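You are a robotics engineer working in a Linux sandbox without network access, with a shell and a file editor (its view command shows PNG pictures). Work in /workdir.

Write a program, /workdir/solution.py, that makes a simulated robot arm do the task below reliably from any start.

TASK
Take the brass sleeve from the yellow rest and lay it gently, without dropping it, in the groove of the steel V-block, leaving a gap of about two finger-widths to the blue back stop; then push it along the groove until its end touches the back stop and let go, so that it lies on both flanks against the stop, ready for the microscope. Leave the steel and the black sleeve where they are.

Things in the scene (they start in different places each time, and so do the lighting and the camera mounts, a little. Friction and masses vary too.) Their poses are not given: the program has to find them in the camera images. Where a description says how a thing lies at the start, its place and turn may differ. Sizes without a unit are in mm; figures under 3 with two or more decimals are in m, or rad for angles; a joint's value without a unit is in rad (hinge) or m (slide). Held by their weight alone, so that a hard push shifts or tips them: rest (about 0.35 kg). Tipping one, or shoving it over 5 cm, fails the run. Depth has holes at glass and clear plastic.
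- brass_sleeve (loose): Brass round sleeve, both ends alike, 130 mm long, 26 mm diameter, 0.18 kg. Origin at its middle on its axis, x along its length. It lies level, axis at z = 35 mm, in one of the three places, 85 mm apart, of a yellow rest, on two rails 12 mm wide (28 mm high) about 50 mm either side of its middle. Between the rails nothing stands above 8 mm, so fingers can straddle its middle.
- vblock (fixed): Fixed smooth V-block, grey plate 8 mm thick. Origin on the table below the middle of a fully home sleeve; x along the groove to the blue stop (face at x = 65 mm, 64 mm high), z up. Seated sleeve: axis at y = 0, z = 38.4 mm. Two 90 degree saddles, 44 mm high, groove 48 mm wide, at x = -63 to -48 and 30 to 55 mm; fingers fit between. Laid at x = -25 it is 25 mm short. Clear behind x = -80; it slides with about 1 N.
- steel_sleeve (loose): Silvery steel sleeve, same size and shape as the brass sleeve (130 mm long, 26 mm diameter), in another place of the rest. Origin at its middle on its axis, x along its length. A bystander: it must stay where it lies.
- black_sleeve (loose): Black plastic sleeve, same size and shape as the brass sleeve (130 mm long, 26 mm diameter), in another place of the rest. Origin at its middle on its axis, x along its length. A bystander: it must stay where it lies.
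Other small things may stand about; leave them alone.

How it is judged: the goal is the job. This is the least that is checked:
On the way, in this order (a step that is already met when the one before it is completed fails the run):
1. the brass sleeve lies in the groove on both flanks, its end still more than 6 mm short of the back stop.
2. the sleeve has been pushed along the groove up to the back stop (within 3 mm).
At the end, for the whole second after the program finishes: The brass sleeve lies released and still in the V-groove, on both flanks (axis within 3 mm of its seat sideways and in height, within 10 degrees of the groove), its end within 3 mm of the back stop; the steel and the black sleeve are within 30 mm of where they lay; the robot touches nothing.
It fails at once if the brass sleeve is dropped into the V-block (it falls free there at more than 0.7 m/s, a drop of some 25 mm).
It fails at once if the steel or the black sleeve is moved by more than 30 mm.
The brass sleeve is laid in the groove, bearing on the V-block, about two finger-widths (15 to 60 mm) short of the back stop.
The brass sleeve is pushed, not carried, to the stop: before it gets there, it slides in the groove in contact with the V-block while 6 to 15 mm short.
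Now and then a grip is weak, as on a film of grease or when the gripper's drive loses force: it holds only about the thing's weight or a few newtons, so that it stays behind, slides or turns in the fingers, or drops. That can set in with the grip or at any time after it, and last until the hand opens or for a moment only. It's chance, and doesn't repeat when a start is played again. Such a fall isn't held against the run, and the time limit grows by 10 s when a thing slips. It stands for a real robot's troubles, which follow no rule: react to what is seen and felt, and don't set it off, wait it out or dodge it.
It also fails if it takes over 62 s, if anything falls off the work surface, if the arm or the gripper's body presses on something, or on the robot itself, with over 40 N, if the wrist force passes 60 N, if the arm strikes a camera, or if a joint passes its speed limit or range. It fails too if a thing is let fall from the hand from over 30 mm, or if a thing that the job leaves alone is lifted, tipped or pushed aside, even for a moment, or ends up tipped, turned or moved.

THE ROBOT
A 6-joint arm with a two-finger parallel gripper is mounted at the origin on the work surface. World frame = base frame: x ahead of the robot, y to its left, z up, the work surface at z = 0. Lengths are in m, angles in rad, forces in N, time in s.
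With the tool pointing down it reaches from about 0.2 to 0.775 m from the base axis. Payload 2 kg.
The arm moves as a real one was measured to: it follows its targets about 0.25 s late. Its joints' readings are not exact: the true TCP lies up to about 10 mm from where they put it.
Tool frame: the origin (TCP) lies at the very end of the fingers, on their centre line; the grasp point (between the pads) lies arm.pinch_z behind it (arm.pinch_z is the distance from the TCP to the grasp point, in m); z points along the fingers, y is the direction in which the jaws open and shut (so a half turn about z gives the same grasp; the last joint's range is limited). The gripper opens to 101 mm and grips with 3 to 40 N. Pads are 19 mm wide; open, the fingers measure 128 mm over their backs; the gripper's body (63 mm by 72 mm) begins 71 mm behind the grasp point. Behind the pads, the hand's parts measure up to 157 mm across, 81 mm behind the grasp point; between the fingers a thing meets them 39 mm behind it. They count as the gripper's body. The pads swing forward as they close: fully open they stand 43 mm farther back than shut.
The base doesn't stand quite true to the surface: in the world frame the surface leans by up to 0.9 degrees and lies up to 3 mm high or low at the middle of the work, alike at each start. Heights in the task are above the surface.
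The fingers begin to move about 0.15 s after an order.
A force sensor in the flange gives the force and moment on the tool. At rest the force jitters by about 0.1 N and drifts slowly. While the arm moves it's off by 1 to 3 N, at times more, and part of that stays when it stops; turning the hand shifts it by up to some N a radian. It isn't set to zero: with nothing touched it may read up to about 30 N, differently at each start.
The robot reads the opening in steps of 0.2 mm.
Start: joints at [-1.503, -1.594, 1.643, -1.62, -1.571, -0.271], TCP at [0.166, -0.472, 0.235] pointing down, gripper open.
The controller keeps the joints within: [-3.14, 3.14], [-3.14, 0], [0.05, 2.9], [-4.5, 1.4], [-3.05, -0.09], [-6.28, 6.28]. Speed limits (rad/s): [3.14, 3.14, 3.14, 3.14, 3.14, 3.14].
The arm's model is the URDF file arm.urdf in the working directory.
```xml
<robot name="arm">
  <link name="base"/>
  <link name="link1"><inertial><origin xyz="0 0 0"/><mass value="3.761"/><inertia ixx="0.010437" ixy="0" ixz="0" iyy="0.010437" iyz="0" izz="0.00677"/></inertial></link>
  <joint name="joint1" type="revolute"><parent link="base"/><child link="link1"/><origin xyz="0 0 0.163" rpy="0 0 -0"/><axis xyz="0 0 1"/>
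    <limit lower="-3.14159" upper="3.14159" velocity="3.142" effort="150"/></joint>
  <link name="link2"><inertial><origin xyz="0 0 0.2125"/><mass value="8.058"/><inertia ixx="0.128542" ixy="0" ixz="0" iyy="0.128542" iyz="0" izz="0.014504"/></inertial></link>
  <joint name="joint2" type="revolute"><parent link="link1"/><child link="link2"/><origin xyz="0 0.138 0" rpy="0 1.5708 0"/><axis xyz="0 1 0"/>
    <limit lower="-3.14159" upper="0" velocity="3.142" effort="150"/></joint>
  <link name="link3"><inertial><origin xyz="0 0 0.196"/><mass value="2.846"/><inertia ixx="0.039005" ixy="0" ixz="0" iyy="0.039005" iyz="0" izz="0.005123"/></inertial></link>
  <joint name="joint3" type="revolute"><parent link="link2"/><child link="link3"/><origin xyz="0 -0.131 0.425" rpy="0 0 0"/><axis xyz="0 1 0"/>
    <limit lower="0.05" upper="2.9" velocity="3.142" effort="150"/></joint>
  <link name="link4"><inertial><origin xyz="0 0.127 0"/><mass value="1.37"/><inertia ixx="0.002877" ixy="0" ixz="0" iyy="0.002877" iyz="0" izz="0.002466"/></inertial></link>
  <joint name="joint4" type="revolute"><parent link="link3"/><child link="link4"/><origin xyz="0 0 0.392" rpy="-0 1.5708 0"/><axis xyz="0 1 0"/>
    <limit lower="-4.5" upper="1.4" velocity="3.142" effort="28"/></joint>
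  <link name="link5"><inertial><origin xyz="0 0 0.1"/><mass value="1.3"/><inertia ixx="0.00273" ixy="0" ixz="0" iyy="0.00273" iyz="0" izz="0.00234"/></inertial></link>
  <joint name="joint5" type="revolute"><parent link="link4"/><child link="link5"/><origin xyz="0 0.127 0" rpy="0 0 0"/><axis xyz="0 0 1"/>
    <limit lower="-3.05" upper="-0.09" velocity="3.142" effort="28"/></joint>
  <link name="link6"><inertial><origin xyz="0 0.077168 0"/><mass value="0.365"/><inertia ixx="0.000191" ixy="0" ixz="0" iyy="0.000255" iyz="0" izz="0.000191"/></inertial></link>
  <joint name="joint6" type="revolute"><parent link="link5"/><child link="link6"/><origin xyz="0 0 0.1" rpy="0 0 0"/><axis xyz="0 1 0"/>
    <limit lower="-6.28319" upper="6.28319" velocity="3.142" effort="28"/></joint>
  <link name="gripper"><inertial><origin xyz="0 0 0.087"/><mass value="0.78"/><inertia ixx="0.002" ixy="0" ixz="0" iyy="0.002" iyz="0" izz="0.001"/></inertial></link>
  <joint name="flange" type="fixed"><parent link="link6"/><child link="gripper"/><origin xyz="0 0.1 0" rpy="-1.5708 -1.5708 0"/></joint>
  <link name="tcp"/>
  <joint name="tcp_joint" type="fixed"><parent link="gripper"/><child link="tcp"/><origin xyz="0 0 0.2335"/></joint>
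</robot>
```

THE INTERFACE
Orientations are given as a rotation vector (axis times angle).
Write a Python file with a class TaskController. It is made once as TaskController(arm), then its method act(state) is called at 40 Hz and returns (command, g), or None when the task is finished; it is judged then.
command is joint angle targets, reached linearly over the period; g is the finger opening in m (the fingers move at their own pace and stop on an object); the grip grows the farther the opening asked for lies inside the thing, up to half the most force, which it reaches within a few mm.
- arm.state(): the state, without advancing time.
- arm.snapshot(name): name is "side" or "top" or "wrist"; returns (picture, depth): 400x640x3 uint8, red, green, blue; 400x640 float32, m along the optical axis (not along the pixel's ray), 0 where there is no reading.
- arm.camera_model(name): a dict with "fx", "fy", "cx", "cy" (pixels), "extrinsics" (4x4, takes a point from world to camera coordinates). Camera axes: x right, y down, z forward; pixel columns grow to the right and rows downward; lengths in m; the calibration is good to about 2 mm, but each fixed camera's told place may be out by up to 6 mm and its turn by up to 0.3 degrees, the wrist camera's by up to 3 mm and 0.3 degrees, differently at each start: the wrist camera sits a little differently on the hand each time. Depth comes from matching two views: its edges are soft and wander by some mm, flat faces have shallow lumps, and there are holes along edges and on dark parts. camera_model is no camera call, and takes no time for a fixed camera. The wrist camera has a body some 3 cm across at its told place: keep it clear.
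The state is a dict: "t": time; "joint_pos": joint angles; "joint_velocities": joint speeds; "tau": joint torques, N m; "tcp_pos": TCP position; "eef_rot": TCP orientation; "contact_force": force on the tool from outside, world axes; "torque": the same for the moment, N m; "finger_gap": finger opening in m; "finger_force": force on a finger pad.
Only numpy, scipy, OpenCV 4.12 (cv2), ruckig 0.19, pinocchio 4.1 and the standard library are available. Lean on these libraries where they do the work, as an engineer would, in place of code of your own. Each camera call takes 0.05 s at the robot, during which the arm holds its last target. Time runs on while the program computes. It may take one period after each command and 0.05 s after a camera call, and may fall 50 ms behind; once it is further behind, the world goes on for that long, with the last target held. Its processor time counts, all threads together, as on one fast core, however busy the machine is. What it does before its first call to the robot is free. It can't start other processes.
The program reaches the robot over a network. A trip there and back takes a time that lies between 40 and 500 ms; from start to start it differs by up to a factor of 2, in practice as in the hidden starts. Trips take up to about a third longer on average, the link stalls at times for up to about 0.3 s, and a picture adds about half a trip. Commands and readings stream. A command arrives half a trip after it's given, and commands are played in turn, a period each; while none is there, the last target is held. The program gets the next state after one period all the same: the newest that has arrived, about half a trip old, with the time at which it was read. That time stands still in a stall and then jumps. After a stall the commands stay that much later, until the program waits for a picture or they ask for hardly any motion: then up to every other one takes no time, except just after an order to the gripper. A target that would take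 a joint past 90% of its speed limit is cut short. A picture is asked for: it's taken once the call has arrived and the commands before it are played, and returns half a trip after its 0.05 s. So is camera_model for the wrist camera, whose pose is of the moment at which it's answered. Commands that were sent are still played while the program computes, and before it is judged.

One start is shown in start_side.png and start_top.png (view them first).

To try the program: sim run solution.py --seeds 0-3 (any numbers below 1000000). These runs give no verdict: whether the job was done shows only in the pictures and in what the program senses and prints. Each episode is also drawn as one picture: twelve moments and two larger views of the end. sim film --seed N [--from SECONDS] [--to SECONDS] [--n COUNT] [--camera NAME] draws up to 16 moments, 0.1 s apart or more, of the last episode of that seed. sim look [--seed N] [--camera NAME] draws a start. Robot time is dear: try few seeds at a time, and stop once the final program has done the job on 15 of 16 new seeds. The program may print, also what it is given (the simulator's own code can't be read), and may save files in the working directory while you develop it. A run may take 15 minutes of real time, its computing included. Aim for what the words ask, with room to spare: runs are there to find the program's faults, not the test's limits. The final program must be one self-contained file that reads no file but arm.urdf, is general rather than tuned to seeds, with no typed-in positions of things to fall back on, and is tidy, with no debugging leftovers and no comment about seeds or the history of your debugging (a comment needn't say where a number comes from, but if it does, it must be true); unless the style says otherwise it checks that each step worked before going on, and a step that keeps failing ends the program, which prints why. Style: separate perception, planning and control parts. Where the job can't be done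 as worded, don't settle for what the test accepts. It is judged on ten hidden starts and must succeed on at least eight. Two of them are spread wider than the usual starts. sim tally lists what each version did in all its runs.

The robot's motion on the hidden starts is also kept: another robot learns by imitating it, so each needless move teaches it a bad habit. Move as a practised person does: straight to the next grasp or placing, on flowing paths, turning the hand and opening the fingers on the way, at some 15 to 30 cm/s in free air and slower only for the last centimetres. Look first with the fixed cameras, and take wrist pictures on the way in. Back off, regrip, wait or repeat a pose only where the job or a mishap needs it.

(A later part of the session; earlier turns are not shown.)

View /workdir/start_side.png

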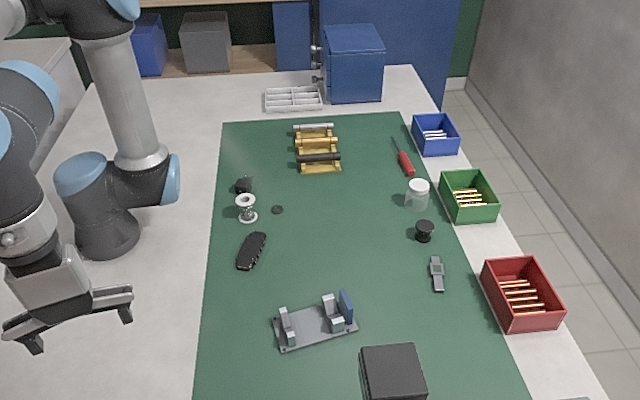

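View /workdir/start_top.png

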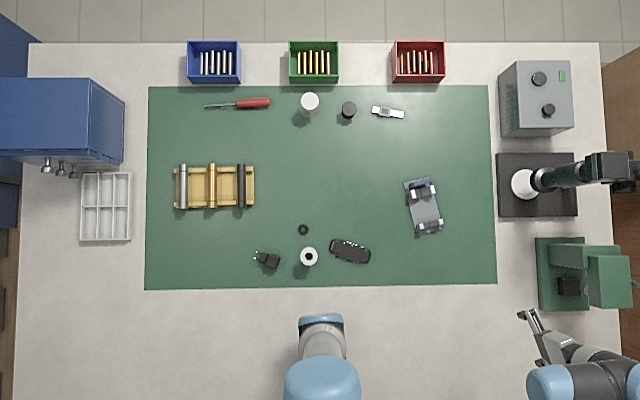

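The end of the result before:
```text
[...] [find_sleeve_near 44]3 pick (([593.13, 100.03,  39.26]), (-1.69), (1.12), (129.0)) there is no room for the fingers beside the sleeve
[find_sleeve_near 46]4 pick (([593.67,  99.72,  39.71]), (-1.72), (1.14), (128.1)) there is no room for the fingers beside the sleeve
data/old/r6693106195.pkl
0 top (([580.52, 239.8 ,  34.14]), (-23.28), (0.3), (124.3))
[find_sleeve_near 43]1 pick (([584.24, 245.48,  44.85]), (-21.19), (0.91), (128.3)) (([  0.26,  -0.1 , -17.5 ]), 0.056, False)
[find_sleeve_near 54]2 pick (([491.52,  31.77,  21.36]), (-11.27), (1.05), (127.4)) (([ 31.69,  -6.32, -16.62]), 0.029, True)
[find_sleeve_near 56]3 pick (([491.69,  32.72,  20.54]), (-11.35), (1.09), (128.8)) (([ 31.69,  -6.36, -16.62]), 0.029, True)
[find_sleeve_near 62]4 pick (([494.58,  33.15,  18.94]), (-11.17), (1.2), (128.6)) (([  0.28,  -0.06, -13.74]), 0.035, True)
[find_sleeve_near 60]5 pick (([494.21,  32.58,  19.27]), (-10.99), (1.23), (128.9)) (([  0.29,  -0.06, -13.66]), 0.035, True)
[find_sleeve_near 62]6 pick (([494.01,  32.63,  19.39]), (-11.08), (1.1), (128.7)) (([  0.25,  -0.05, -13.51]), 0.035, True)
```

```bash
cd /workdir; cat solution.py | sed -n '1,135p'; echo ......; sed -n '/^class Robot/,$p' solution.py; awk 'length>120' solution.py; wc -l solution.py
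```

```text
"""Lay the brass sleeve in the V-block and push it home against the back stop.

The top camera finds the sleeve and the block, the wrist camera refines each on
the way in, and the wrist force ends the two contact moves. Units: m, rad, N, s.
A hand pose is the array (x, y, z, yaw, pitch) of the TCP, fingers down.
"""
from collections import deque
from dataclasses import dataclass
from itertools import product

import cv2
import numpy as np
import pinocchio as pin
import ruckig
from scipy.optimize import least_squares
from scipy.spatial.transform import Rotation

cv2.setNumThreads(1)

DT = 1 / 40
UP = np.array([0.0, 0.0, 1.0])

# Sleeve, and V-block in its own frame.
RADIUS, LENGTH = 0.013, 0.130
SEAT_Z = 0.0384
SADDLES_X = ((-0.063, -0.048), (0.030, 0.055))
SADDLE_HALF_WIDTH, SADDLE_Z, GROOVE_Z = 0.036, 0.044, 0.020
STOP_X, STOP_HALF_WIDTH, STOP_Z = (0.065, 0.077), 0.027, 0.064
PLATE_X, PLATE_HALF_WIDTH, PLATE_Z = (-0.070, 0.085), 0.040, 0.008
LAY_GAP = 0.025
LAY_GAP_RANGE = (0.018, 0.032)      # with a wider gap it slips off the front saddle

# Hand.
PAD_HALF_WIDTH, FINGER_THICKNESS = 0.0095, 0.0135
PAD_SETBACK = 0.0025                # of pads that hold the sleeve, against shut ones
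OPEN, RELEASE, GRIP, SHUT = 0.056, 0.046, 0.018, 0.0
MOMENT_ARM = 0.32                   # wrist moment per newton across the fingertips
MOST_TILT = 0.55                    # of the hand, to level a sleeve that has turned in it
FIRM_GRIP = 10.0                    # least pad force of a sound grip
PICTURE_AGE = 0.05                  # of a picture, against the state read just after it
EDGE_LOSS = 0.001                   # what the soft depth edge takes off a sleeve's far end
REACH = (0.22, 0.775)


class Mishap(Exception):
    """A step did not work; the job can be taken up again."""


class GiveUp(Exception):
    """The job cannot be finished."""


def unit(v):
    return v / np.linalg.norm(v)


def heading(v):
    return np.arctan2(v[1], v[0])


def to_frame(frame, points):
    """Points in the coordinates of a frame, given as a pin.SE3."""
    return (points - frame.translation) @ frame.rotation


# ---------------------------------------------------------------- perception

@dataclass
class Sleeve:
    """The part of a sleeve's axis that was seen, from one end to the other."""
    rear: np.ndarray
    front: np.ndarray

    @property
    def centre(self):
        return (self.rear + self.front) / 2

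    @property
    def axis(self):
        return unit(self.front - self.rear)

    @property
    def length(self):
        return np.linalg.norm(self.front - self.rear)

    def moved(self, frame):
        return Sleeve(frame.act(self.rear), frame.act(self.front))

    def facing(self, direction):
        return self if self.axis @ direction >= 0 else Sleeve(self.front, self.rear)

    def distance(self, points):
        """Distance of points from the axis line."""
        return np.linalg.norm(np.cross(points - self.centre, self.axis), axis=-1)


class View:
    """One picture as world points with colour classes and heights above the surface."""

    def __init__(self, picture, depth, lens, camera, hand=None):
        self.hand = hand
        rows, cols = depth.shape
        u = ((np.arange(cols) - lens["cx"]) / lens["fx"]).astype(np.float32)
        v = ((np.arange(rows) - lens["cy"]) / lens["fy"]).astype(np.float32)
        local = cv2.merge([u * depth, v[:, None] * depth, depth])
        self.points = cv2.transform(local, camera.homogeneous[:3])
        self.valid = depth > 0
        window = np.ones((3, 3), np.uint8)
        step = cv2.dilate(depth, window) - cv2.erode(np.where(self.valid, depth, np.float32(9)), window)
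        self.solid = self.valid & (step < 0.03 * depth)     # off the soft depth edges

        hsv = cv2.cvtColor(picture, cv2.COLOR_RGB2HSV)
        warm = cv2.inRange(hsv, (9, 55, 30), (31, 255, 255))
        glints = window if hand is None else np.ones((5, 5), np.uint8)
        self.warm = cv2.morphologyEx(warm, cv2.MORPH_CLOSE, glints) > 0     # brass or yellow
        self.saturation = hsv[..., 1]
        if hand is not None:                                # the hand mirrors the brass
            x, _, z = cv2.split(cv2.transform(self.points, hand.inverse().homogeneous[:3]))
            self.warm &= ~((z < 0.003) & (np.abs(x) < 0.014) | (z < -0.06) & (np.abs(x) < 0.045))

        self.plane = self._fit_surface()
        self.height = self.height_of(self.points)

    def _fit_surface(self):
        points = self.points[::6, ::6][self.solid[::6, ::6]].astype(float)
        middle = (0.5, 0.0) if self.hand is None else self.hand.translation[:2]
        span = 0.45 if self.hand is None else 0.25
        points = points[np.linalg.norm(points[:, :2] - middle, axis=1) < span]
        terms = np.c_[points[:, :2], np.ones(len(points))]
        plane = np.zeros(3)
        for band in (0.03, 0.01, 0.005, 0.003, 0.003):
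            near = np.abs(terms @ plane - points[:, 2]) < band
            if near.sum() < 100:
                raise Mishap("the work surface is not in view")
            plane = np.linalg.lstsq(terms[near], points[near, 2], rcond=None)[0]
......
class Robot:
    """Streams hand poses and reads the sensors. Its generators yield once a period."""

    def __init__(self, arm):
        self.arm = arm
        self.kinematics = Kinematics()
        self.readings = deque(maxlen=8)
        self.update(arm.state())
        self.q = np.array(self.state["joint_pos"], float)
        self.pose = hand_pose(self.hand.translation, self.hand.rotation[:, 0], 0.0)
        self.opening = self.state["finger_gap"]
        self.bias = np.zeros(6)
        self.top = arm.camera_model("top")
        self.wrist = arm.camera_model("wrist")
        self.mount = self.hand.inverse() * pin.SE3(np.array(self.wrist["extrinsics"])).inverse()

    def update(self, state):
        self.state = state
        self.hand = pin.SE3(Rotation.from_rotvec(state["eef_rot"]).as_matrix(), np.array(state["tcp_pos"]))
        self.readings.append(np.r_[state["contact_force"], state["torque"]])

    def tare(self):
        self.bias = np.mean(self.readings, axis=0)

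    @property
    def wrench(self):
        return (self.readings[-1] + self.readings[-2]) / 2 - self.bias

    def resistance(self, direction):
        """Force on the fingertips against a level direction; the moment shows it best."""
        return self.wrench[3:] @ np.cross(UP, direction) / MOMENT_ARM

    def bumped(self):
        return np.linalg.norm(self.wrench[:3]) > 10.0

    def holding(self):
        return 0.022 < self.state["finger_gap"] < 0.029

    def gripping_firmly(self):
        return self.holding() and self.state["finger_force"] > FIRM_GRIP

    def lag(self):
        return np.linalg.norm(self.hand.translation - self.pose[:3])

    def command(self, pose):
        self.q = self.kinematics.solve(pose, self.q)
        self.pose = pose

    def move(self, legs, contact=None, brake=None, within=0.0):
        """Follow legs until the hand is `within` of their end; True unless cut short.

        On contact() the hand stops where it is; on brake() it slows down along its path.
        """
        path = plan_path(self.pose, legs)
        index, rate, braking = 0.0, 1.0, False
        deadline = None
        while True:
            if contact is not None and contact():
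                self.command(np.r_[self.hand.translation, self.pose[3:]])
                return False
            braking = braking or (brake is not None and brake())
            if braking:
                rate -= DT / 0.2
                if rate <= 0:
                    return False
            if index >= len(path) - 1 and not braking:
                deadline = deadline or self.state["t"] + 1.5
                if not within or self.lag() < within or self.state["t"] > deadline:
                    return True
            index = min(index + rate, len(path) - 1)
            whole = int(index)
            self.command(path[whole] + (index - whole) * (path[min(whole + 1, len(path) - 1)] - path[whole]))
            yield

    def wait(self, seconds, until=lambda: False):
        """Hold still; True as soon as until() holds."""
        deadline = self.state["t"] + seconds
        while not until():
            if self.state["t"] > deadline:
                return False
            yield
        return True

    def look_from_top(self):
        picture, depth = self.arm.snapshot("top")
        return View(picture, depth, self.top, pin.SE3(np.array(self.top["extrinsics"])).inverse())

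    def look(self, calibrate=False):
        """A wrist view. With calibrate, the camera's mount is first set right by the open pads."""
        picture, depth = self.arm.snapshot("wrist")
        self.update(self.arm.state())
        hand = self.kinematics.forward(self.state["joint_pos"] - PICTURE_AGE * self.state["joint_velocities"])
        view = View(picture, depth, self.wrist, hand * self.mount, hand)
        if calibrate:
            self.mount = pin.SE3(np.eye(3), -pad_offset(view, self.state["finger_gap"])) * self.mount
            view = View(picture, depth, self.wrist, hand * self.mount, hand)
        return view


class TaskController:
    """Runs the job step by step, and takes it up again after a mishap."""

    def __init__(self, arm):
        self.robot = Robot(arm)
        self.pinch = arm.pinch_z
        self.overview = self.things = self.block = self.home = None
        self.floor = 0.0
        self.job = self.run()

    def act(self, state):
        self.robot.update(state)
        try:
            next(self.job)
        except StopIteration:
            return None
        except (GiveUp, Mishap) as reason:
            self.report(f"giving up: {reason}")
            return None
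        return self.robot.q, self.robot.opening

    def report(self, text):
        print(f"{self.robot.state['t']:5.1f} s  {text}")

    def run(self):
        sleeve = yield from self.survey()
        for _ in range(5):
            try:
                if sleeve is None:
                    sleeve = yield from self.search()
                sleeve, view = yield from self.approach(sleeve)
                yield from self.grip(sleeve, view)
                yield from self.carry()
                yield from self.lay()
                yield from self.push_home()
                return
            except Mishap as mishap:
                self.report(mishap)
                sleeve = None
        raise GiveUp("too many mishaps")

    # -- finding things

    def survey(self):
        for _ in range(3):
            view = self.robot.look_from_top()
            sleeve, block = find_sleeve_far(view), find_block(view)
            if sleeve is not None and block is not None:
                self.overview, self.things, self.block = view, standing_things(view), block
                return sleeve
            yield
        raise GiveUp("the top camera does not find the " + ("V-block" if sleeve else "brass sleeve"))

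    def search(self):
        """Find a sleeve that got away: from where the hand is, else from higher up and aside."""
        robot = self.robot
        robot.opening = OPEN
        yield from robot.wait(0.6, lambda: robot.state["finger_gap"] > 0.035)
        clear = robot.pose.copy()
        clear[2], clear[4] = max(clear[2], self.floor + 0.085), 0.0
        high = np.r_[clear[:2], self.floor + 0.25, clear[3:]]
        bearing = heading(high) - np.copysign(0.9, heading(high))
        aside = np.r_[0.36 * np.cos(bearing), 0.36 * np.sin(bearing), high[2], bearing, 0.0]
        for pose in (clear, high, aside):
            yield from robot.move([Leg(pose)], within=0.004)
            sleeve = find_sleeve_near(robot.look()) or find_sleeve_far(robot.look_from_top(), self.overview)
            if sleeve is not None:
                return sleeve
        raise GiveUp("the brass sleeve is not to be seen within reach")

    def seated(self, sleeve):
        ends = to_frame(self.block, np.array([sleeve.rear, sleeve.front]))
        return np.abs(ends[:, 1:] - (0.0, SEAT_Z)).max() < 0.003

    def travel(self, goal, width):
        return plan_travel(self.robot.pose, goal, self.things, self.floor, width)

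    # -- the steps of the job

    def approach(self, sleeve):
        """Bring the open hand over the sleeve; return its exact place and the view of it."""
        robot = self.robot
        robot.opening = OPEN
        first, last = self.home is None, None
        for _ in range(10):
            if not REACH[0] < np.hypot(*sleeve.centre[:2]) < REACH[1]:
                raise GiveUp("the brass sleeve is out of reach")
            axis = unit(sleeve.facing(self.block.rotation[:, 0]).axis * (1, 1, 0))
            hover = hand_pose(sleeve.centre + 0.05 * UP, axis, robot.pose[3])
            hover[2] = max(hover[2], self.floor + tallest(self.things, hover[:2], hover[:2], 0.06) + 0.02)
            if np.any(np.abs(hover - robot.pose) > (0.012, 0.012, 0.02, 0.15, 0.1)):
                yield from robot.move(self.travel(hover, 0.06), within=0.004)
            view = robot.look(calibrate=first)
            sleeve = find_sleeve_near(view)
            if sleeve is None:
                raise Mishap("the sleeve is not under the hand")
            sleeve = sleeve.facing(robot.hand.rotation[:, 0])
            if abs(sleeve.length - LENGTH) < 0.008 and np.linalg.norm(sleeve.centre[:2] - robot.pose[:2]) < 0.035:
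                if first or last is not None and np.linalg.norm(sleeve.centre - last.centre) < 0.0012:
                    self.home = self.home or sleeve
                    self.floor = sleeve.centre[2] - view.height_of(sleeve.centre)
                    return sleeve, view
                last = sleeve       # after a fall it may still be rolling
            yield from robot.wait(0.2)
        raise Mishap("the sleeve is not seen whole and at rest")

    def grip(self, sleeve, view):
        robot = self.robot
        grasp = plan_grasp(view, sleeve, self.pinch, robot.pose[3])
        robot.opening = grasp.opening
        down = hand_frame(grasp.pose).rotation[:, 2]
        above = shifted(grasp.pose, -0.04 * down)
        tight = grasp.opening < OPEN or view.height_of(sleeve.centre) < 0.03
        if tight:
            above[2] = max(above[2], robot.pose[2] - 0.01)
        legs = [Leg(above, 0.15), Leg(shifted(grasp.pose, -0.009 * grasp.feel * down), 0.05 if tight else 0.12,
                                      blend=0.002 if tight else 0.015)]
        robot.tare()
        if not (yield from robot.move(legs, contact=robot.bumped, within=0.003 if tight else 0.008)):
            raise Mishap("the fingers met something on the way down")
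        if grasp.feel:      # touch the floor, then leave room for the pads to swing forward
            yield from robot.move([Leg(grasp.pose, 0.006)], contact=lambda: robot.wrench[2] > 2.5, within=0.0005)
            yield from robot.move([Leg(shifted(robot.pose, -0.0024 * down))], within=0.001)
        robot.opening = GRIP
        yield from robot.wait(1.2, lambda: robot.gripping_firmly() or robot.state["finger_gap"] < 0.02)
        if not robot.gripping_firmly():
            raise Mishap("the grip did not take")
        self.report("sleeve gripped")

    def carry(self):
        """Carry the sleeve over the block; put it straight back if the grip fades as it is lifted."""
        robot = self.robot
        grasp = robot.pose
        spot = self.block.act(np.array([-LAY_GAP, 0.0, SEAT_Z]))
        hover = hand_pose(spot, unit(self.block.rotation[:, 0] * (1, 1, 0)), grasp[3])
        hover[2] = self.floor + 0.068

        def slipping():
            just_lifted = np.linalg.norm(robot.pose[:2] - grasp[:2]) < 0.004
            return not (robot.gripping_firmly() if just_lifted else robot.holding())

        if (yield from robot.move(self.travel(hover, 0.08), brake=slipping, within=0.003)):
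            return
        if robot.holding():
            legs = [Leg(np.r_[grasp[:2], robot.pose[2], grasp[3:]], 0.15), Leg(shifted(grasp, 0.001 * UP), 0.08, 0.01)]
            if (yield from robot.move(legs, contact=lambda: robot.bumped() or not robot.holding(), within=0.001)):
                raise Mishap("the grip went weak, so the sleeve was put back")
        raise Mishap("the sleeve slipped in the fingers")

    def lay(self):
        robot = self.robot
        robot.tare()
        block = None
        for _ in range(4):
            view = robot.look()
            held = held_sleeve(view)
            if not robot.holding():
                raise Mishap("the sleeve slipped out of the fingers")
            block = fit_block(view, self.block, rough=block is None) or block
            if held is None or block is None:
                yield from robot.move([Leg(shifted(robot.pose, 0.01 * UP))], within=0.003)
                continue
            self.block = block
            if self.seated(held.moved(view.hand)):
                break
            seat = plan_seat(held, block, robot.pose[3])
            if seat is None:
                yield from self.put_back(held)
                raise Mishap("the sleeve had shifted in the fingers, so it was put back")
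            if (yield from self.set_down(seat)):
                break
            yield from robot.wait(0.3)
        else:
            yield from self.put_back(held or Sleeve(*np.outer((-0.5, 0.5), (LENGTH, 0, 0)) - self.pinch * UP))
            raise Mishap("the sleeve could not be laid in the groove, so it was put back")
        robot.opening = RELEASE
        if not (yield from robot.wait(1.5, lambda: robot.state["finger_gap"] > 0.027)):
            raise GiveUp("the fingers do not open")

    def put_back(self, held):
        """Return the held sleeve to its place on the rest, to be gripped afresh."""
        robot = self.robot
        place = plan_lay(held, self.home.centre, self.home.axis, robot.pose[3])
        hanging = LENGTH / 2 * abs(held.axis[2])
        legs = plan_travel(robot.pose, shifted(place, (0.03 + hanging) * UP), self.things, self.floor + hanging, 0.08)
        if (yield from robot.move(legs, brake=lambda: not robot.holding(), within=0.003)):
            robot.tare()
            yield from self.set_down(place, speed=0.04)

    def set_down(self, seat, speed=0.12):
        """Lower the held sleeve until it bears; True if that is at the expected height."""
        robot = self.robot

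        def above_seat():
            return robot.hand.translation[2] - seat[2]

        def touched():
            return robot.wrench[2] > (2.5 if above_seat() < 0.002 else 8.0)

        above = shifted(seat, 0.028 * UP)
        if robot.pose[2] < above[2] - 0.005:
            yield from robot.move([Leg(np.r_[robot.pose[:2], above[2], robot.pose[3:]], 0.1)], within=0.01)
        legs = [Leg(above, speed), Leg(shifted(seat, 0.002 * UP), speed / 2, blend=0.01),
                Leg(shifted(seat, -0.003 * UP), 0.004, blend=0.0005)]
        yield from robot.move(legs, contact=lambda: touched() or not robot.holding(), within=0.0003)
        if not robot.holding():
            raise Mishap("the sleeve slipped out of the fingers")
        self.report(f"set down {above_seat() * 1000:+.1f} mm from the expected height, at {robot.wrench[2]:.1f} N")
        return touched() and above_seat() < 0.003

    def gap_to_stop(self):
        """From behind the block: the gap between sleeve and stop, if the sleeve lies in the groove."""
        guess = Sleeve(*(self.block.act(np.array([x, 0.0, SEAT_Z])) for x in (-0.09, 0.04)))
        view = self.robot.look()
        sleeve = fit_sleeve(view, guess)
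        self.block = fit_block(view, self.block) or self.block
        if sleeve is None or not self.seated(sleeve):
            raise Mishap("the sleeve does not lie in the groove")
        return STOP_X[0] - LENGTH - to_frame(self.block, sleeve.rear)[0] + EDGE_LOSS

    def push_home(self):
        robot = self.robot
        along = self.block.rotation[:, 0]

        def behind(gap, lift=0.0):
            """The pose of shut fingers at the rear end of a sleeve that is gap short of the stop."""
            x = STOP_X[0] - gap - LENGTH - PAD_HALF_WIDTH
            return hand_pose(self.block.act(np.array([x, 0.0, SEAT_Z - RADIUS + lift])), along, robot.pose[3])

        def shut_once_clear():
            if to_frame(self.block, robot.hand.translation)[2] > SEAT_Z + RADIUS:
                robot.opening = SHUT
            return robot.bumped()

        over, start = behind(LAY_GAP + 0.012, lift=0.04), behind(LAY_GAP + 0.012)
        rise = np.r_[robot.pose[:2], over[2], robot.pose[3:]]
        legs = [Leg(rise, 0.2), Leg(over, 0.2, blend=0.018), Leg(start, 0.12, blend=0.008)]
        if not (yield from robot.move(legs, contact=shut_once_clear, within=0.003)):
            raise Mishap("the fingers met something behind the block")
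        robot.opening = SHUT
        if not (yield from robot.wait(1.5, lambda: robot.state["finger_gap"] < 0.002)):
            raise Mishap("the fingers do not shut")
        gap = self.gap_to_stop()
        self.report(f"sleeve laid {gap * 1000:.1f} mm short of the stop")
        if not LAY_GAP_RANGE[0] < gap < LAY_GAP_RANGE[1]:
            raise Mishap("that is not the gap wanted")

        def short():
            return (behind(0.0)[:3] - robot.hand.translation) @ along

        def stopped():
            return robot.resistance(along) > (4.5 if short() < 0.004 else 12.0)

        for _ in range(3):
            robot.tare()
            legs = [Leg(behind(0.0025, lift=0.0005), 0.04), Leg(behind(-0.003, lift=0.0007), 0.005, blend=0.001)]
            felt = not (yield from robot.move(legs, contact=stopped, within=0.0003))
            self.report(f"push ended {short() * 1000:+.1f} mm from the expected place, at {robot.resistance(along):.1f} N")
            back = shifted(robot.pose, -0.015 * along)
            yield from robot.move([Leg(back, 0.1), Leg(shifted(back, 0.05 * UP), 0.2, blend=0.008)], within=0.001)
            gap = self.gap_to_stop()
            if felt and gap < 0.002:
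                self.report(f"done: the stop was felt, and the gap is seen as {gap * 1000:.1f} mm")
                return
            yield from robot.move([Leg(behind(gap + 0.008), 0.12)], within=0.003)
        raise GiveUp("the sleeve does not reach the stop")
            self.report(f"push ended {short() * 1000:+.1f} mm from the expected place, at {robot.resistance(along):.1f} N")
917 solution.py
```

```bash
cd /workdir; python3 - <<'E'
s=open('solution.py').read()
def rep(a,b):
    global s
    assert s.count(a)==1,a
    s=s.replace(a,b)
rep('raise Mishap("the work surface is not in view")','raise GiveUp("the work surface is not in view")')
rep("except (GiveUp, Mishap) as reason","except GiveUp as reason")
rep("with colour classes and heights","with their colour and their height")
rep('''            yield from self.put_back(held or Sleeve(*np.outer((-0.5, 0.5), (LENGTH, 0, 0)) - self.pinch * UP))
''','''            as_gripped = Sleeve(np.array([-LENGTH / 2, 0.0, -self.pinch]), np.array([LENGTH / 2, 0.0, -self.pinch]))
            yield from self.put_back(held or as_gripped)
''')
rep('''            self.report(f"push ended {short() * 1000:+.1f} mm from the expected place, at {robot.resistance(along):.1f} N")
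''','''            self.report(f"push ended {short() * 1000:+.1f} mm short of the plan, at {robot.resistance(along):.1f} N")
''')
rep('''    def grip(self, sleeve, view):
''','''    def grip(self, sleeve, view):
        """Go down astride the sleeve, more slowly where room is short, and close on it."""
''')
rep('''    def lay(self):
''','''    def lay(self):
        """See sleeve and block in one picture, lower the sleeve into the groove and let go."""
''')
rep('''    def push_home(self):
''','''    def push_home(self):
        """Step behind the sleeve, push it to the stop with shut fingers, withdraw and check."""
''')
rep('''        for _ in range(3):
            robot.tare()
            legs = [Leg(behind(0.0025''','''        for _ in range(3):
            robot.tare()
            # The push rises a hair, so that the pads' friction does not press the sleeve down.
            legs = [Leg(behind(0.0025''')
rep('''        self.overview = self.things = self.block = self.home = None
        self.floor = 0.0
''','''        self.overview = None    # the first top view
        self.things = None      # obstacles in it
        self.block = None       # the V-block's frame
        self.home = None        # where the sleeve lay on the rest
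        self.floor = 0.0        # z of the surface, as the wrist camera last saw it under the sleeve
''')
rep('''        legs = [Leg(above, 0.15), Leg(shifted(grasp.pose, -0.009 * grasp.feel * down), 0.05 if tight else 0.12,
                                      blend=0.002 if tight else 0.015)]
''','''        goal = shifted(grasp.pose, -0.009 * down) if grasp.feel else grasp.pose
        legs = [Leg(above, 0.15), Leg(goal, 0.05, blend=0.002) if tight else Leg(goal, 0.12, blend=0.015)]
''')
open('solution.py','w').write(s)
E
sim run solution.py --seeds 100-107
```

```text
seed 100: ran (16.4 s, 0.05 s of it while the program computed)
  peaks (forces smoothed over 0.04 s; joint_speed as a share of its limit): {'wrist_N': 10.15, 'joint_speed': 0.24}
  printed:
      5.6 s  sleeve gripped
      9.7 s  set down +0.3 mm from the expected height, at 2.8 N
     11.8 s  sleeve laid 24.6 mm short of the stop
     13.7 s  push ended -0.3 mm short of the plan, at 5.3 N
     15.1 s  done: the stop was felt, and the gap is seen as -0.2 mm
seed 101: ran (17.2 s)
  peaks (forces smoothed over 0.04 s; joint_speed as a share of its limit): {'wrist_N': 8.35, 'joint_speed': 0.22}
  printed:
      5.9 s  sleeve gripped
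     10.4 s  set down +0.3 mm from the expected height, at 3.4 N
     12.6 s  sleeve laid 24.9 mm short of the stop
     14.5 s  push ended -0.4 mm short of the plan, at 4.6 N
     15.9 s  done: the stop was felt, and the gap is seen as 0.4 mm
seed 102: ran (16.84 s)
  peaks (forces smoothed over 0.04 s; joint_speed as a share of its limit): {'wrist_N': 9.17, 'joint_speed': 0.23}
  printed:
      5.7 s  sleeve gripped
     10.0 s  set down +0.5 mm from the expected height, at 3.4 N
     12.2 s  sleeve laid 24.6 mm short of the stop
     14.1 s  push ended -0.5 mm short of the plan, at 5.0 N
     15.5 s  done: the stop was felt, and the gap is seen as 0.1 mm
seed 103: ran (16.07 s)
  peaks (forces smoothed over 0.04 s; joint_speed as a share of its limit): {'wrist_N': 8.51, 'joint_speed': 0.2}
  printed:
      5.5 s  sleeve gripped
      9.2 s  set down +0.9 mm from the expected height, at 2.6 N
     11.4 s  sleeve laid 24.8 mm short of the stop
     13.3 s  push ended -0.6 mm short of the plan, at 5.1 N
     14.8 s  done: the stop was felt, and the gap is seen as 0.2 mm
seed 104: ran (20.78 s, 0.06 s of it while the program computed)
  peaks (forces smoothed over 0.04 s; joint_speed as a share of its limit): {'wrist_N': 9.38, 'joint_speed': 0.21}
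  printed:
      5.5 s  sleeve gripped
      6.8 s  the grip went weak, so the sleeve was put back
     10.1 s  sleeve gripped
     14.1 s  set down +0.4 mm from the expected height, at 3.2 N
     16.3 s  sleeve laid 24.6 mm short of the stop
     18.1 s  push ended +0.0 mm short of the plan, at 5.3 N
     19.5 s  done: the stop was felt, and the gap is seen as 0.2 mm
seed 105: ran (15.53 s)
  peaks (forces smoothed over 0.04 s; joint_speed as a share of its limit): {'wrist_N': 9.0, 'joint_speed': 0.2}
  printed:
      5.4 s  sleeve gripped
      8.8 s  set down +0.0 mm from the expected height, at 3.2 N
     11.0 s  sleeve laid 24.1 mm short of the stop
     12.8 s  push ended +0.0 mm short of the plan, at 5.2 N
     14.2 s  done: the stop was felt, and the gap is seen as 0.1 mm
seed 106: ran (16.73 s)
  peaks (forces smoothed over 0.04 s; joint_speed as a share of its limit): {'wrist_N': 12.59, 'joint_speed': 0.21}
  printed:
      5.9 s  sleeve gripped
      9.8 s  set down +1.1 mm from the expected height, at 2.9 N
     12.0 s  sleeve laid 24.9 mm short of the stop
     13.9 s  push ended -0.0 mm short of the plan, at 5.2 N
     15.4 s  done: the stop was felt, and the gap is seen as 0.5 mm
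seed 107: ran (16.13 s)
  peaks (forces smoothed over 0.04 s; joint_speed as a share of its limit): {'wrist_N': 8.15, 'joint_speed': 0.23}
  printed:
      5.1 s  sleeve gripped
      9.3 s  set down -0.3 mm from the expected height, at 2.8 N
     11.5 s  sleeve laid 24.8 mm short of the stop
     13.5 s  push ended -1.1 mm short of the plan, at 5.2 N
     14.8 s  done: the stop was felt, and the gap is seen as 0.1 mm
seed 100 drawn, picture: /workdir/pics/film_46_100.png
seed 101 drawn, picture: /workdir/pics/film_46_101.png
seed 102 drawn, picture: /workdir/pics/film_46_102.png
seed 103 drawn, picture: /workdir/pics/film_46_103.png
seed 104 drawn, picture: /workdir/pics/film_46_104.png
seed 105 drawn, picture: /workdir/pics/film_46_105.png
seed 106 drawn, picture: /workdir/pics/film_46_106.png
seed 107 drawn, picture: /workdir/pics/film_46_107.png
8 run
```

```bash
cd /workdir; sim run solution.py --seeds 108-115; sim tally | tail -3; python3 - <<'E'
import cv2,glob,numpy as np
fs=[sorted(glob.glob(f'pics/film_*_{s}.png'))[-1] for s in range(100,116)]
ims=[cv2.resize(cv2.imread(f)[675:],(660,248),interpolation=cv2.INTER_AREA) for f in fs]+[np.zeros((248,660,3),'uint8')]*2
cv2.imwrite('pics/w.png',np.vstack([np.hstack(ims[i:i+3]) for i in range(0,18,3)]))
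E
```

View /workdir/pics/w.png

```text
seed 108: ran (17.32 s)
  peaks (forces smoothed over 0.04 s; joint_speed as a share of its limit): {'wrist_N': 9.41, 'joint_speed': 0.21}
  printed:
      6.0 s  sleeve gripped
     10.6 s  set down -0.3 mm from the expected height, at 3.4 N
     12.7 s  sleeve laid 24.8 mm short of the stop
     14.6 s  push ended -0.5 mm short of the plan, at 5.2 N
     16.0 s  done: the stop was felt, and the gap is seen as -0.2 mm
seed 109: ran (15.79 s, 0.07 s of it while the program computed)
  peaks (forces smoothed over 0.04 s; joint_speed as a share of its limit): {'wrist_N': 9.15, 'joint_speed': 0.23}
  printed:
      5.3 s  sleeve gripped
      9.2 s  set down +0.8 mm from the expected height, at 3.7 N
     11.3 s  sleeve laid 24.8 mm short of the stop
     13.1 s  push ended +0.0 mm short of the plan, at 5.1 N
     14.5 s  done: the stop was felt, and the gap is seen as 0.3 mm
seed 110: ran (16.61 s, 0.06 s of it while the program computed)
  peaks (forces smoothed over 0.04 s; joint_speed as a share of its limit): {'wrist_N': 8.61, 'joint_speed': 0.21}
  printed:
      5.8 s  sleeve gripped
      9.9 s  set down +0.4 mm from the expected height, at 3.5 N
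     12.1 s  sleeve laid 25.2 mm short of the stop
     13.9 s  push ended +0.0 mm short of the plan, at 4.6 N
     15.3 s  done: the stop was felt, and the gap is seen as 0.2 mm
seed 111: ran (17.27 s)
  peaks (forces smoothed over 0.04 s; joint_speed as a share of its limit): {'wrist_N': 7.58, 'joint_speed': 0.23}
  printed:
      6.0 s  sleeve gripped
     10.7 s  set down +0.8 mm from the expected height, at 3.1 N
     12.8 s  sleeve laid 25.2 mm short of the stop
     14.6 s  push ended -0.3 mm short of the plan, at 4.7 N
     16.0 s  done: the stop was felt, and the gap is seen as 0.3 mm
seed 112: ran (17.05 s)
  peaks (forces smoothed over 0.04 s; joint_speed as a share of its limit): {'wrist_N': 9.03, 'joint_speed': 0.23}
  printed:
      6.0 s  sleeve gripped
     10.4 s  set down +0.1 mm from the expected height, at 3.1 N
     12.6 s  sleeve laid 24.7 mm short of the stop
     14.3 s  push ended +0.0 mm short of the plan, at 5.0 N
     15.7 s  done: the stop was felt, and the gap is seen as 0.3 mm
seed 113: ran (16.43 s)
  peaks (forces smoothed over 0.04 s; joint_speed as a share of its limit): {'wrist_N': 8.22, 'joint_speed': 0.2}
  printed:
      5.7 s  sleeve gripped
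      9.6 s  set down +0.5 mm from the expected height, at 3.3 N
     11.8 s  sleeve laid 24.6 mm short of the stop
     13.7 s  push ended -0.8 mm short of the plan, at 4.7 N
     15.1 s  done: the stop was felt, and the gap is seen as -0.2 mm
seed 114: ran (18.07 s)
  peaks (forces smoothed over 0.04 s; joint_speed as a share of its limit): {'wrist_N': 9.31, 'joint_speed': 0.22}
  printed:
      6.2 s  sleeve gripped
     11.4 s  set down -0.1 mm from the expected height, at 3.3 N
     13.5 s  sleeve laid 25.1 mm short of the stop
     15.4 s  push ended -0.6 mm short of the plan, at 5.3 N
     16.8 s  done: the stop was felt, and the gap is seen as -0.2 mm
seed 115: ran (17.22 s)
  peaks (forces smoothed over 0.04 s; joint_speed as a share of its limit): {'wrist_N': 11.04, 'joint_speed': 0.26}
  printed:
      5.9 s  sleeve gripped
     10.4 s  set down -0.0 mm from the expected height, at 2.7 N
     12.6 s  sleeve laid 24.6 mm short of the stop
     14.5 s  push ended -0.5 mm short of the plan, at 5.5 N
     15.9 s  done: the stop was felt, and the gap is seen as -0.2 mm
seed 108 drawn, picture: /workdir/pics/film_54_108.png
seed 109 drawn, picture: /workdir/pics/film_54_109.png
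seed 110 drawn, picture: /workdir/pics/film_54_110.png
seed 111 drawn, picture: /workdir/pics/film_54_111.png
seed 112 drawn, picture: /workdir/pics/film_54_112.png
seed 113 drawn, picture: /workdir/pics/film_54_113.png
seed 114 drawn, picture: /workdir/pics/film_54_114.png
seed 115 drawn, picture: /workdir/pics/film_54_115.png
8 run
version 11, dev/wrapped.py: 1 runs, on seeds 18; peak wrist force 10 N, highest fall 0 mm, largest shift of a thing to be left alone 0 mm
version 12, dev/wrapped.py: 1 runs, on seeds 19; peak wrist force 10 N, highest fall 0 mm, largest shift of a thing to be left alone 2 mm
version 13, solution.py as it stands: 16 runs, on seeds 100-115; peak wrist force 13 N, highest fall 0 mm, largest shift of a thing to be left alone 0 mm
```

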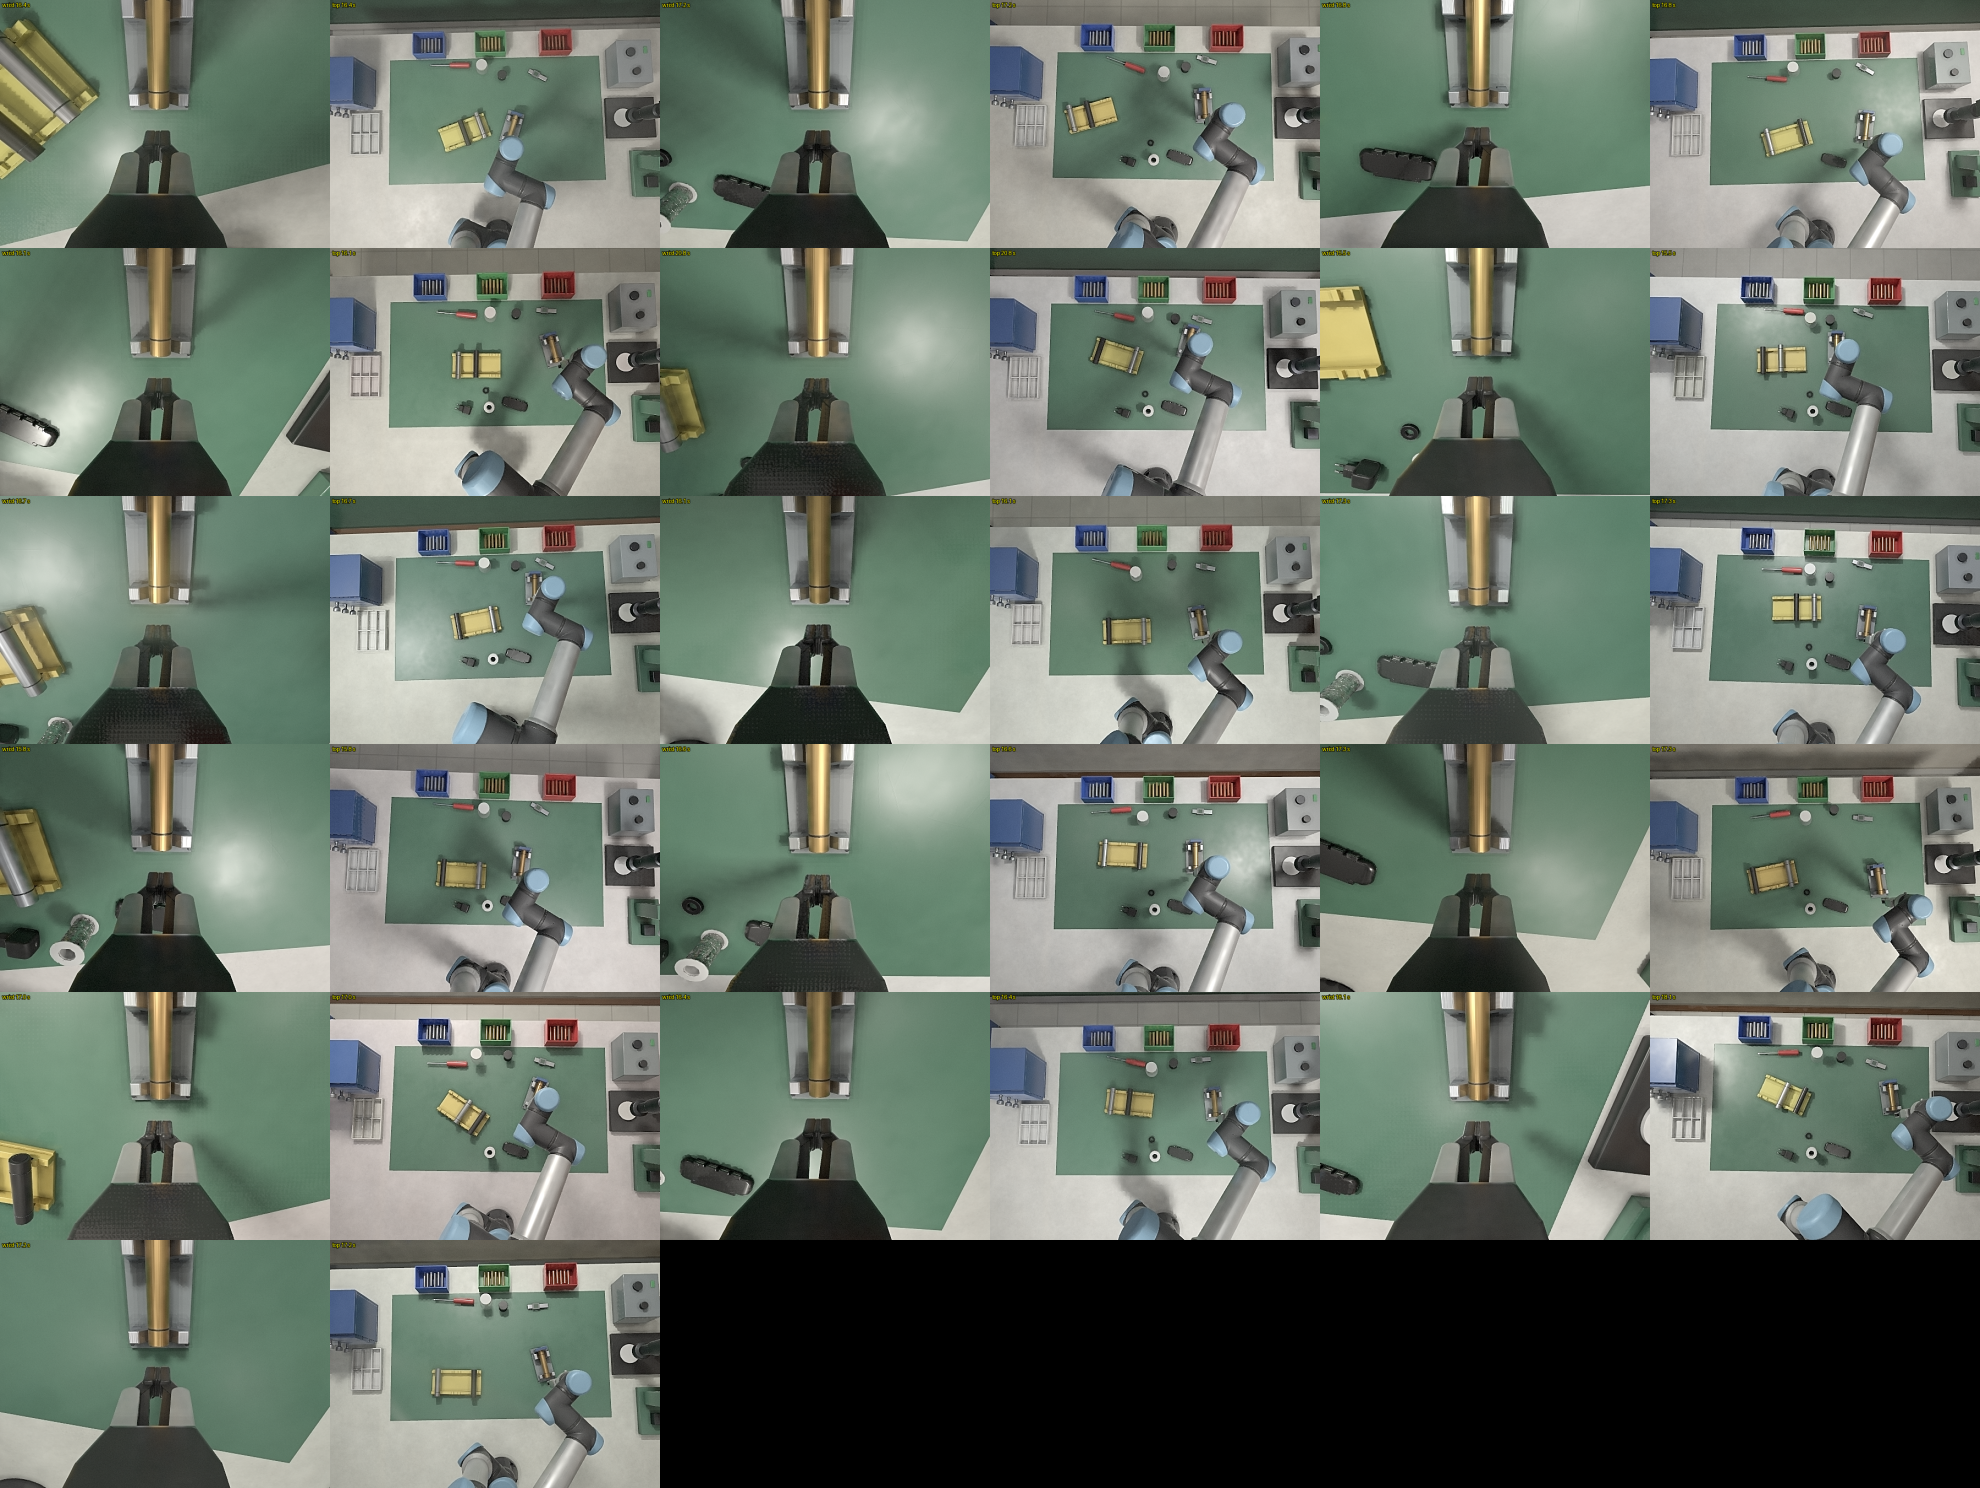

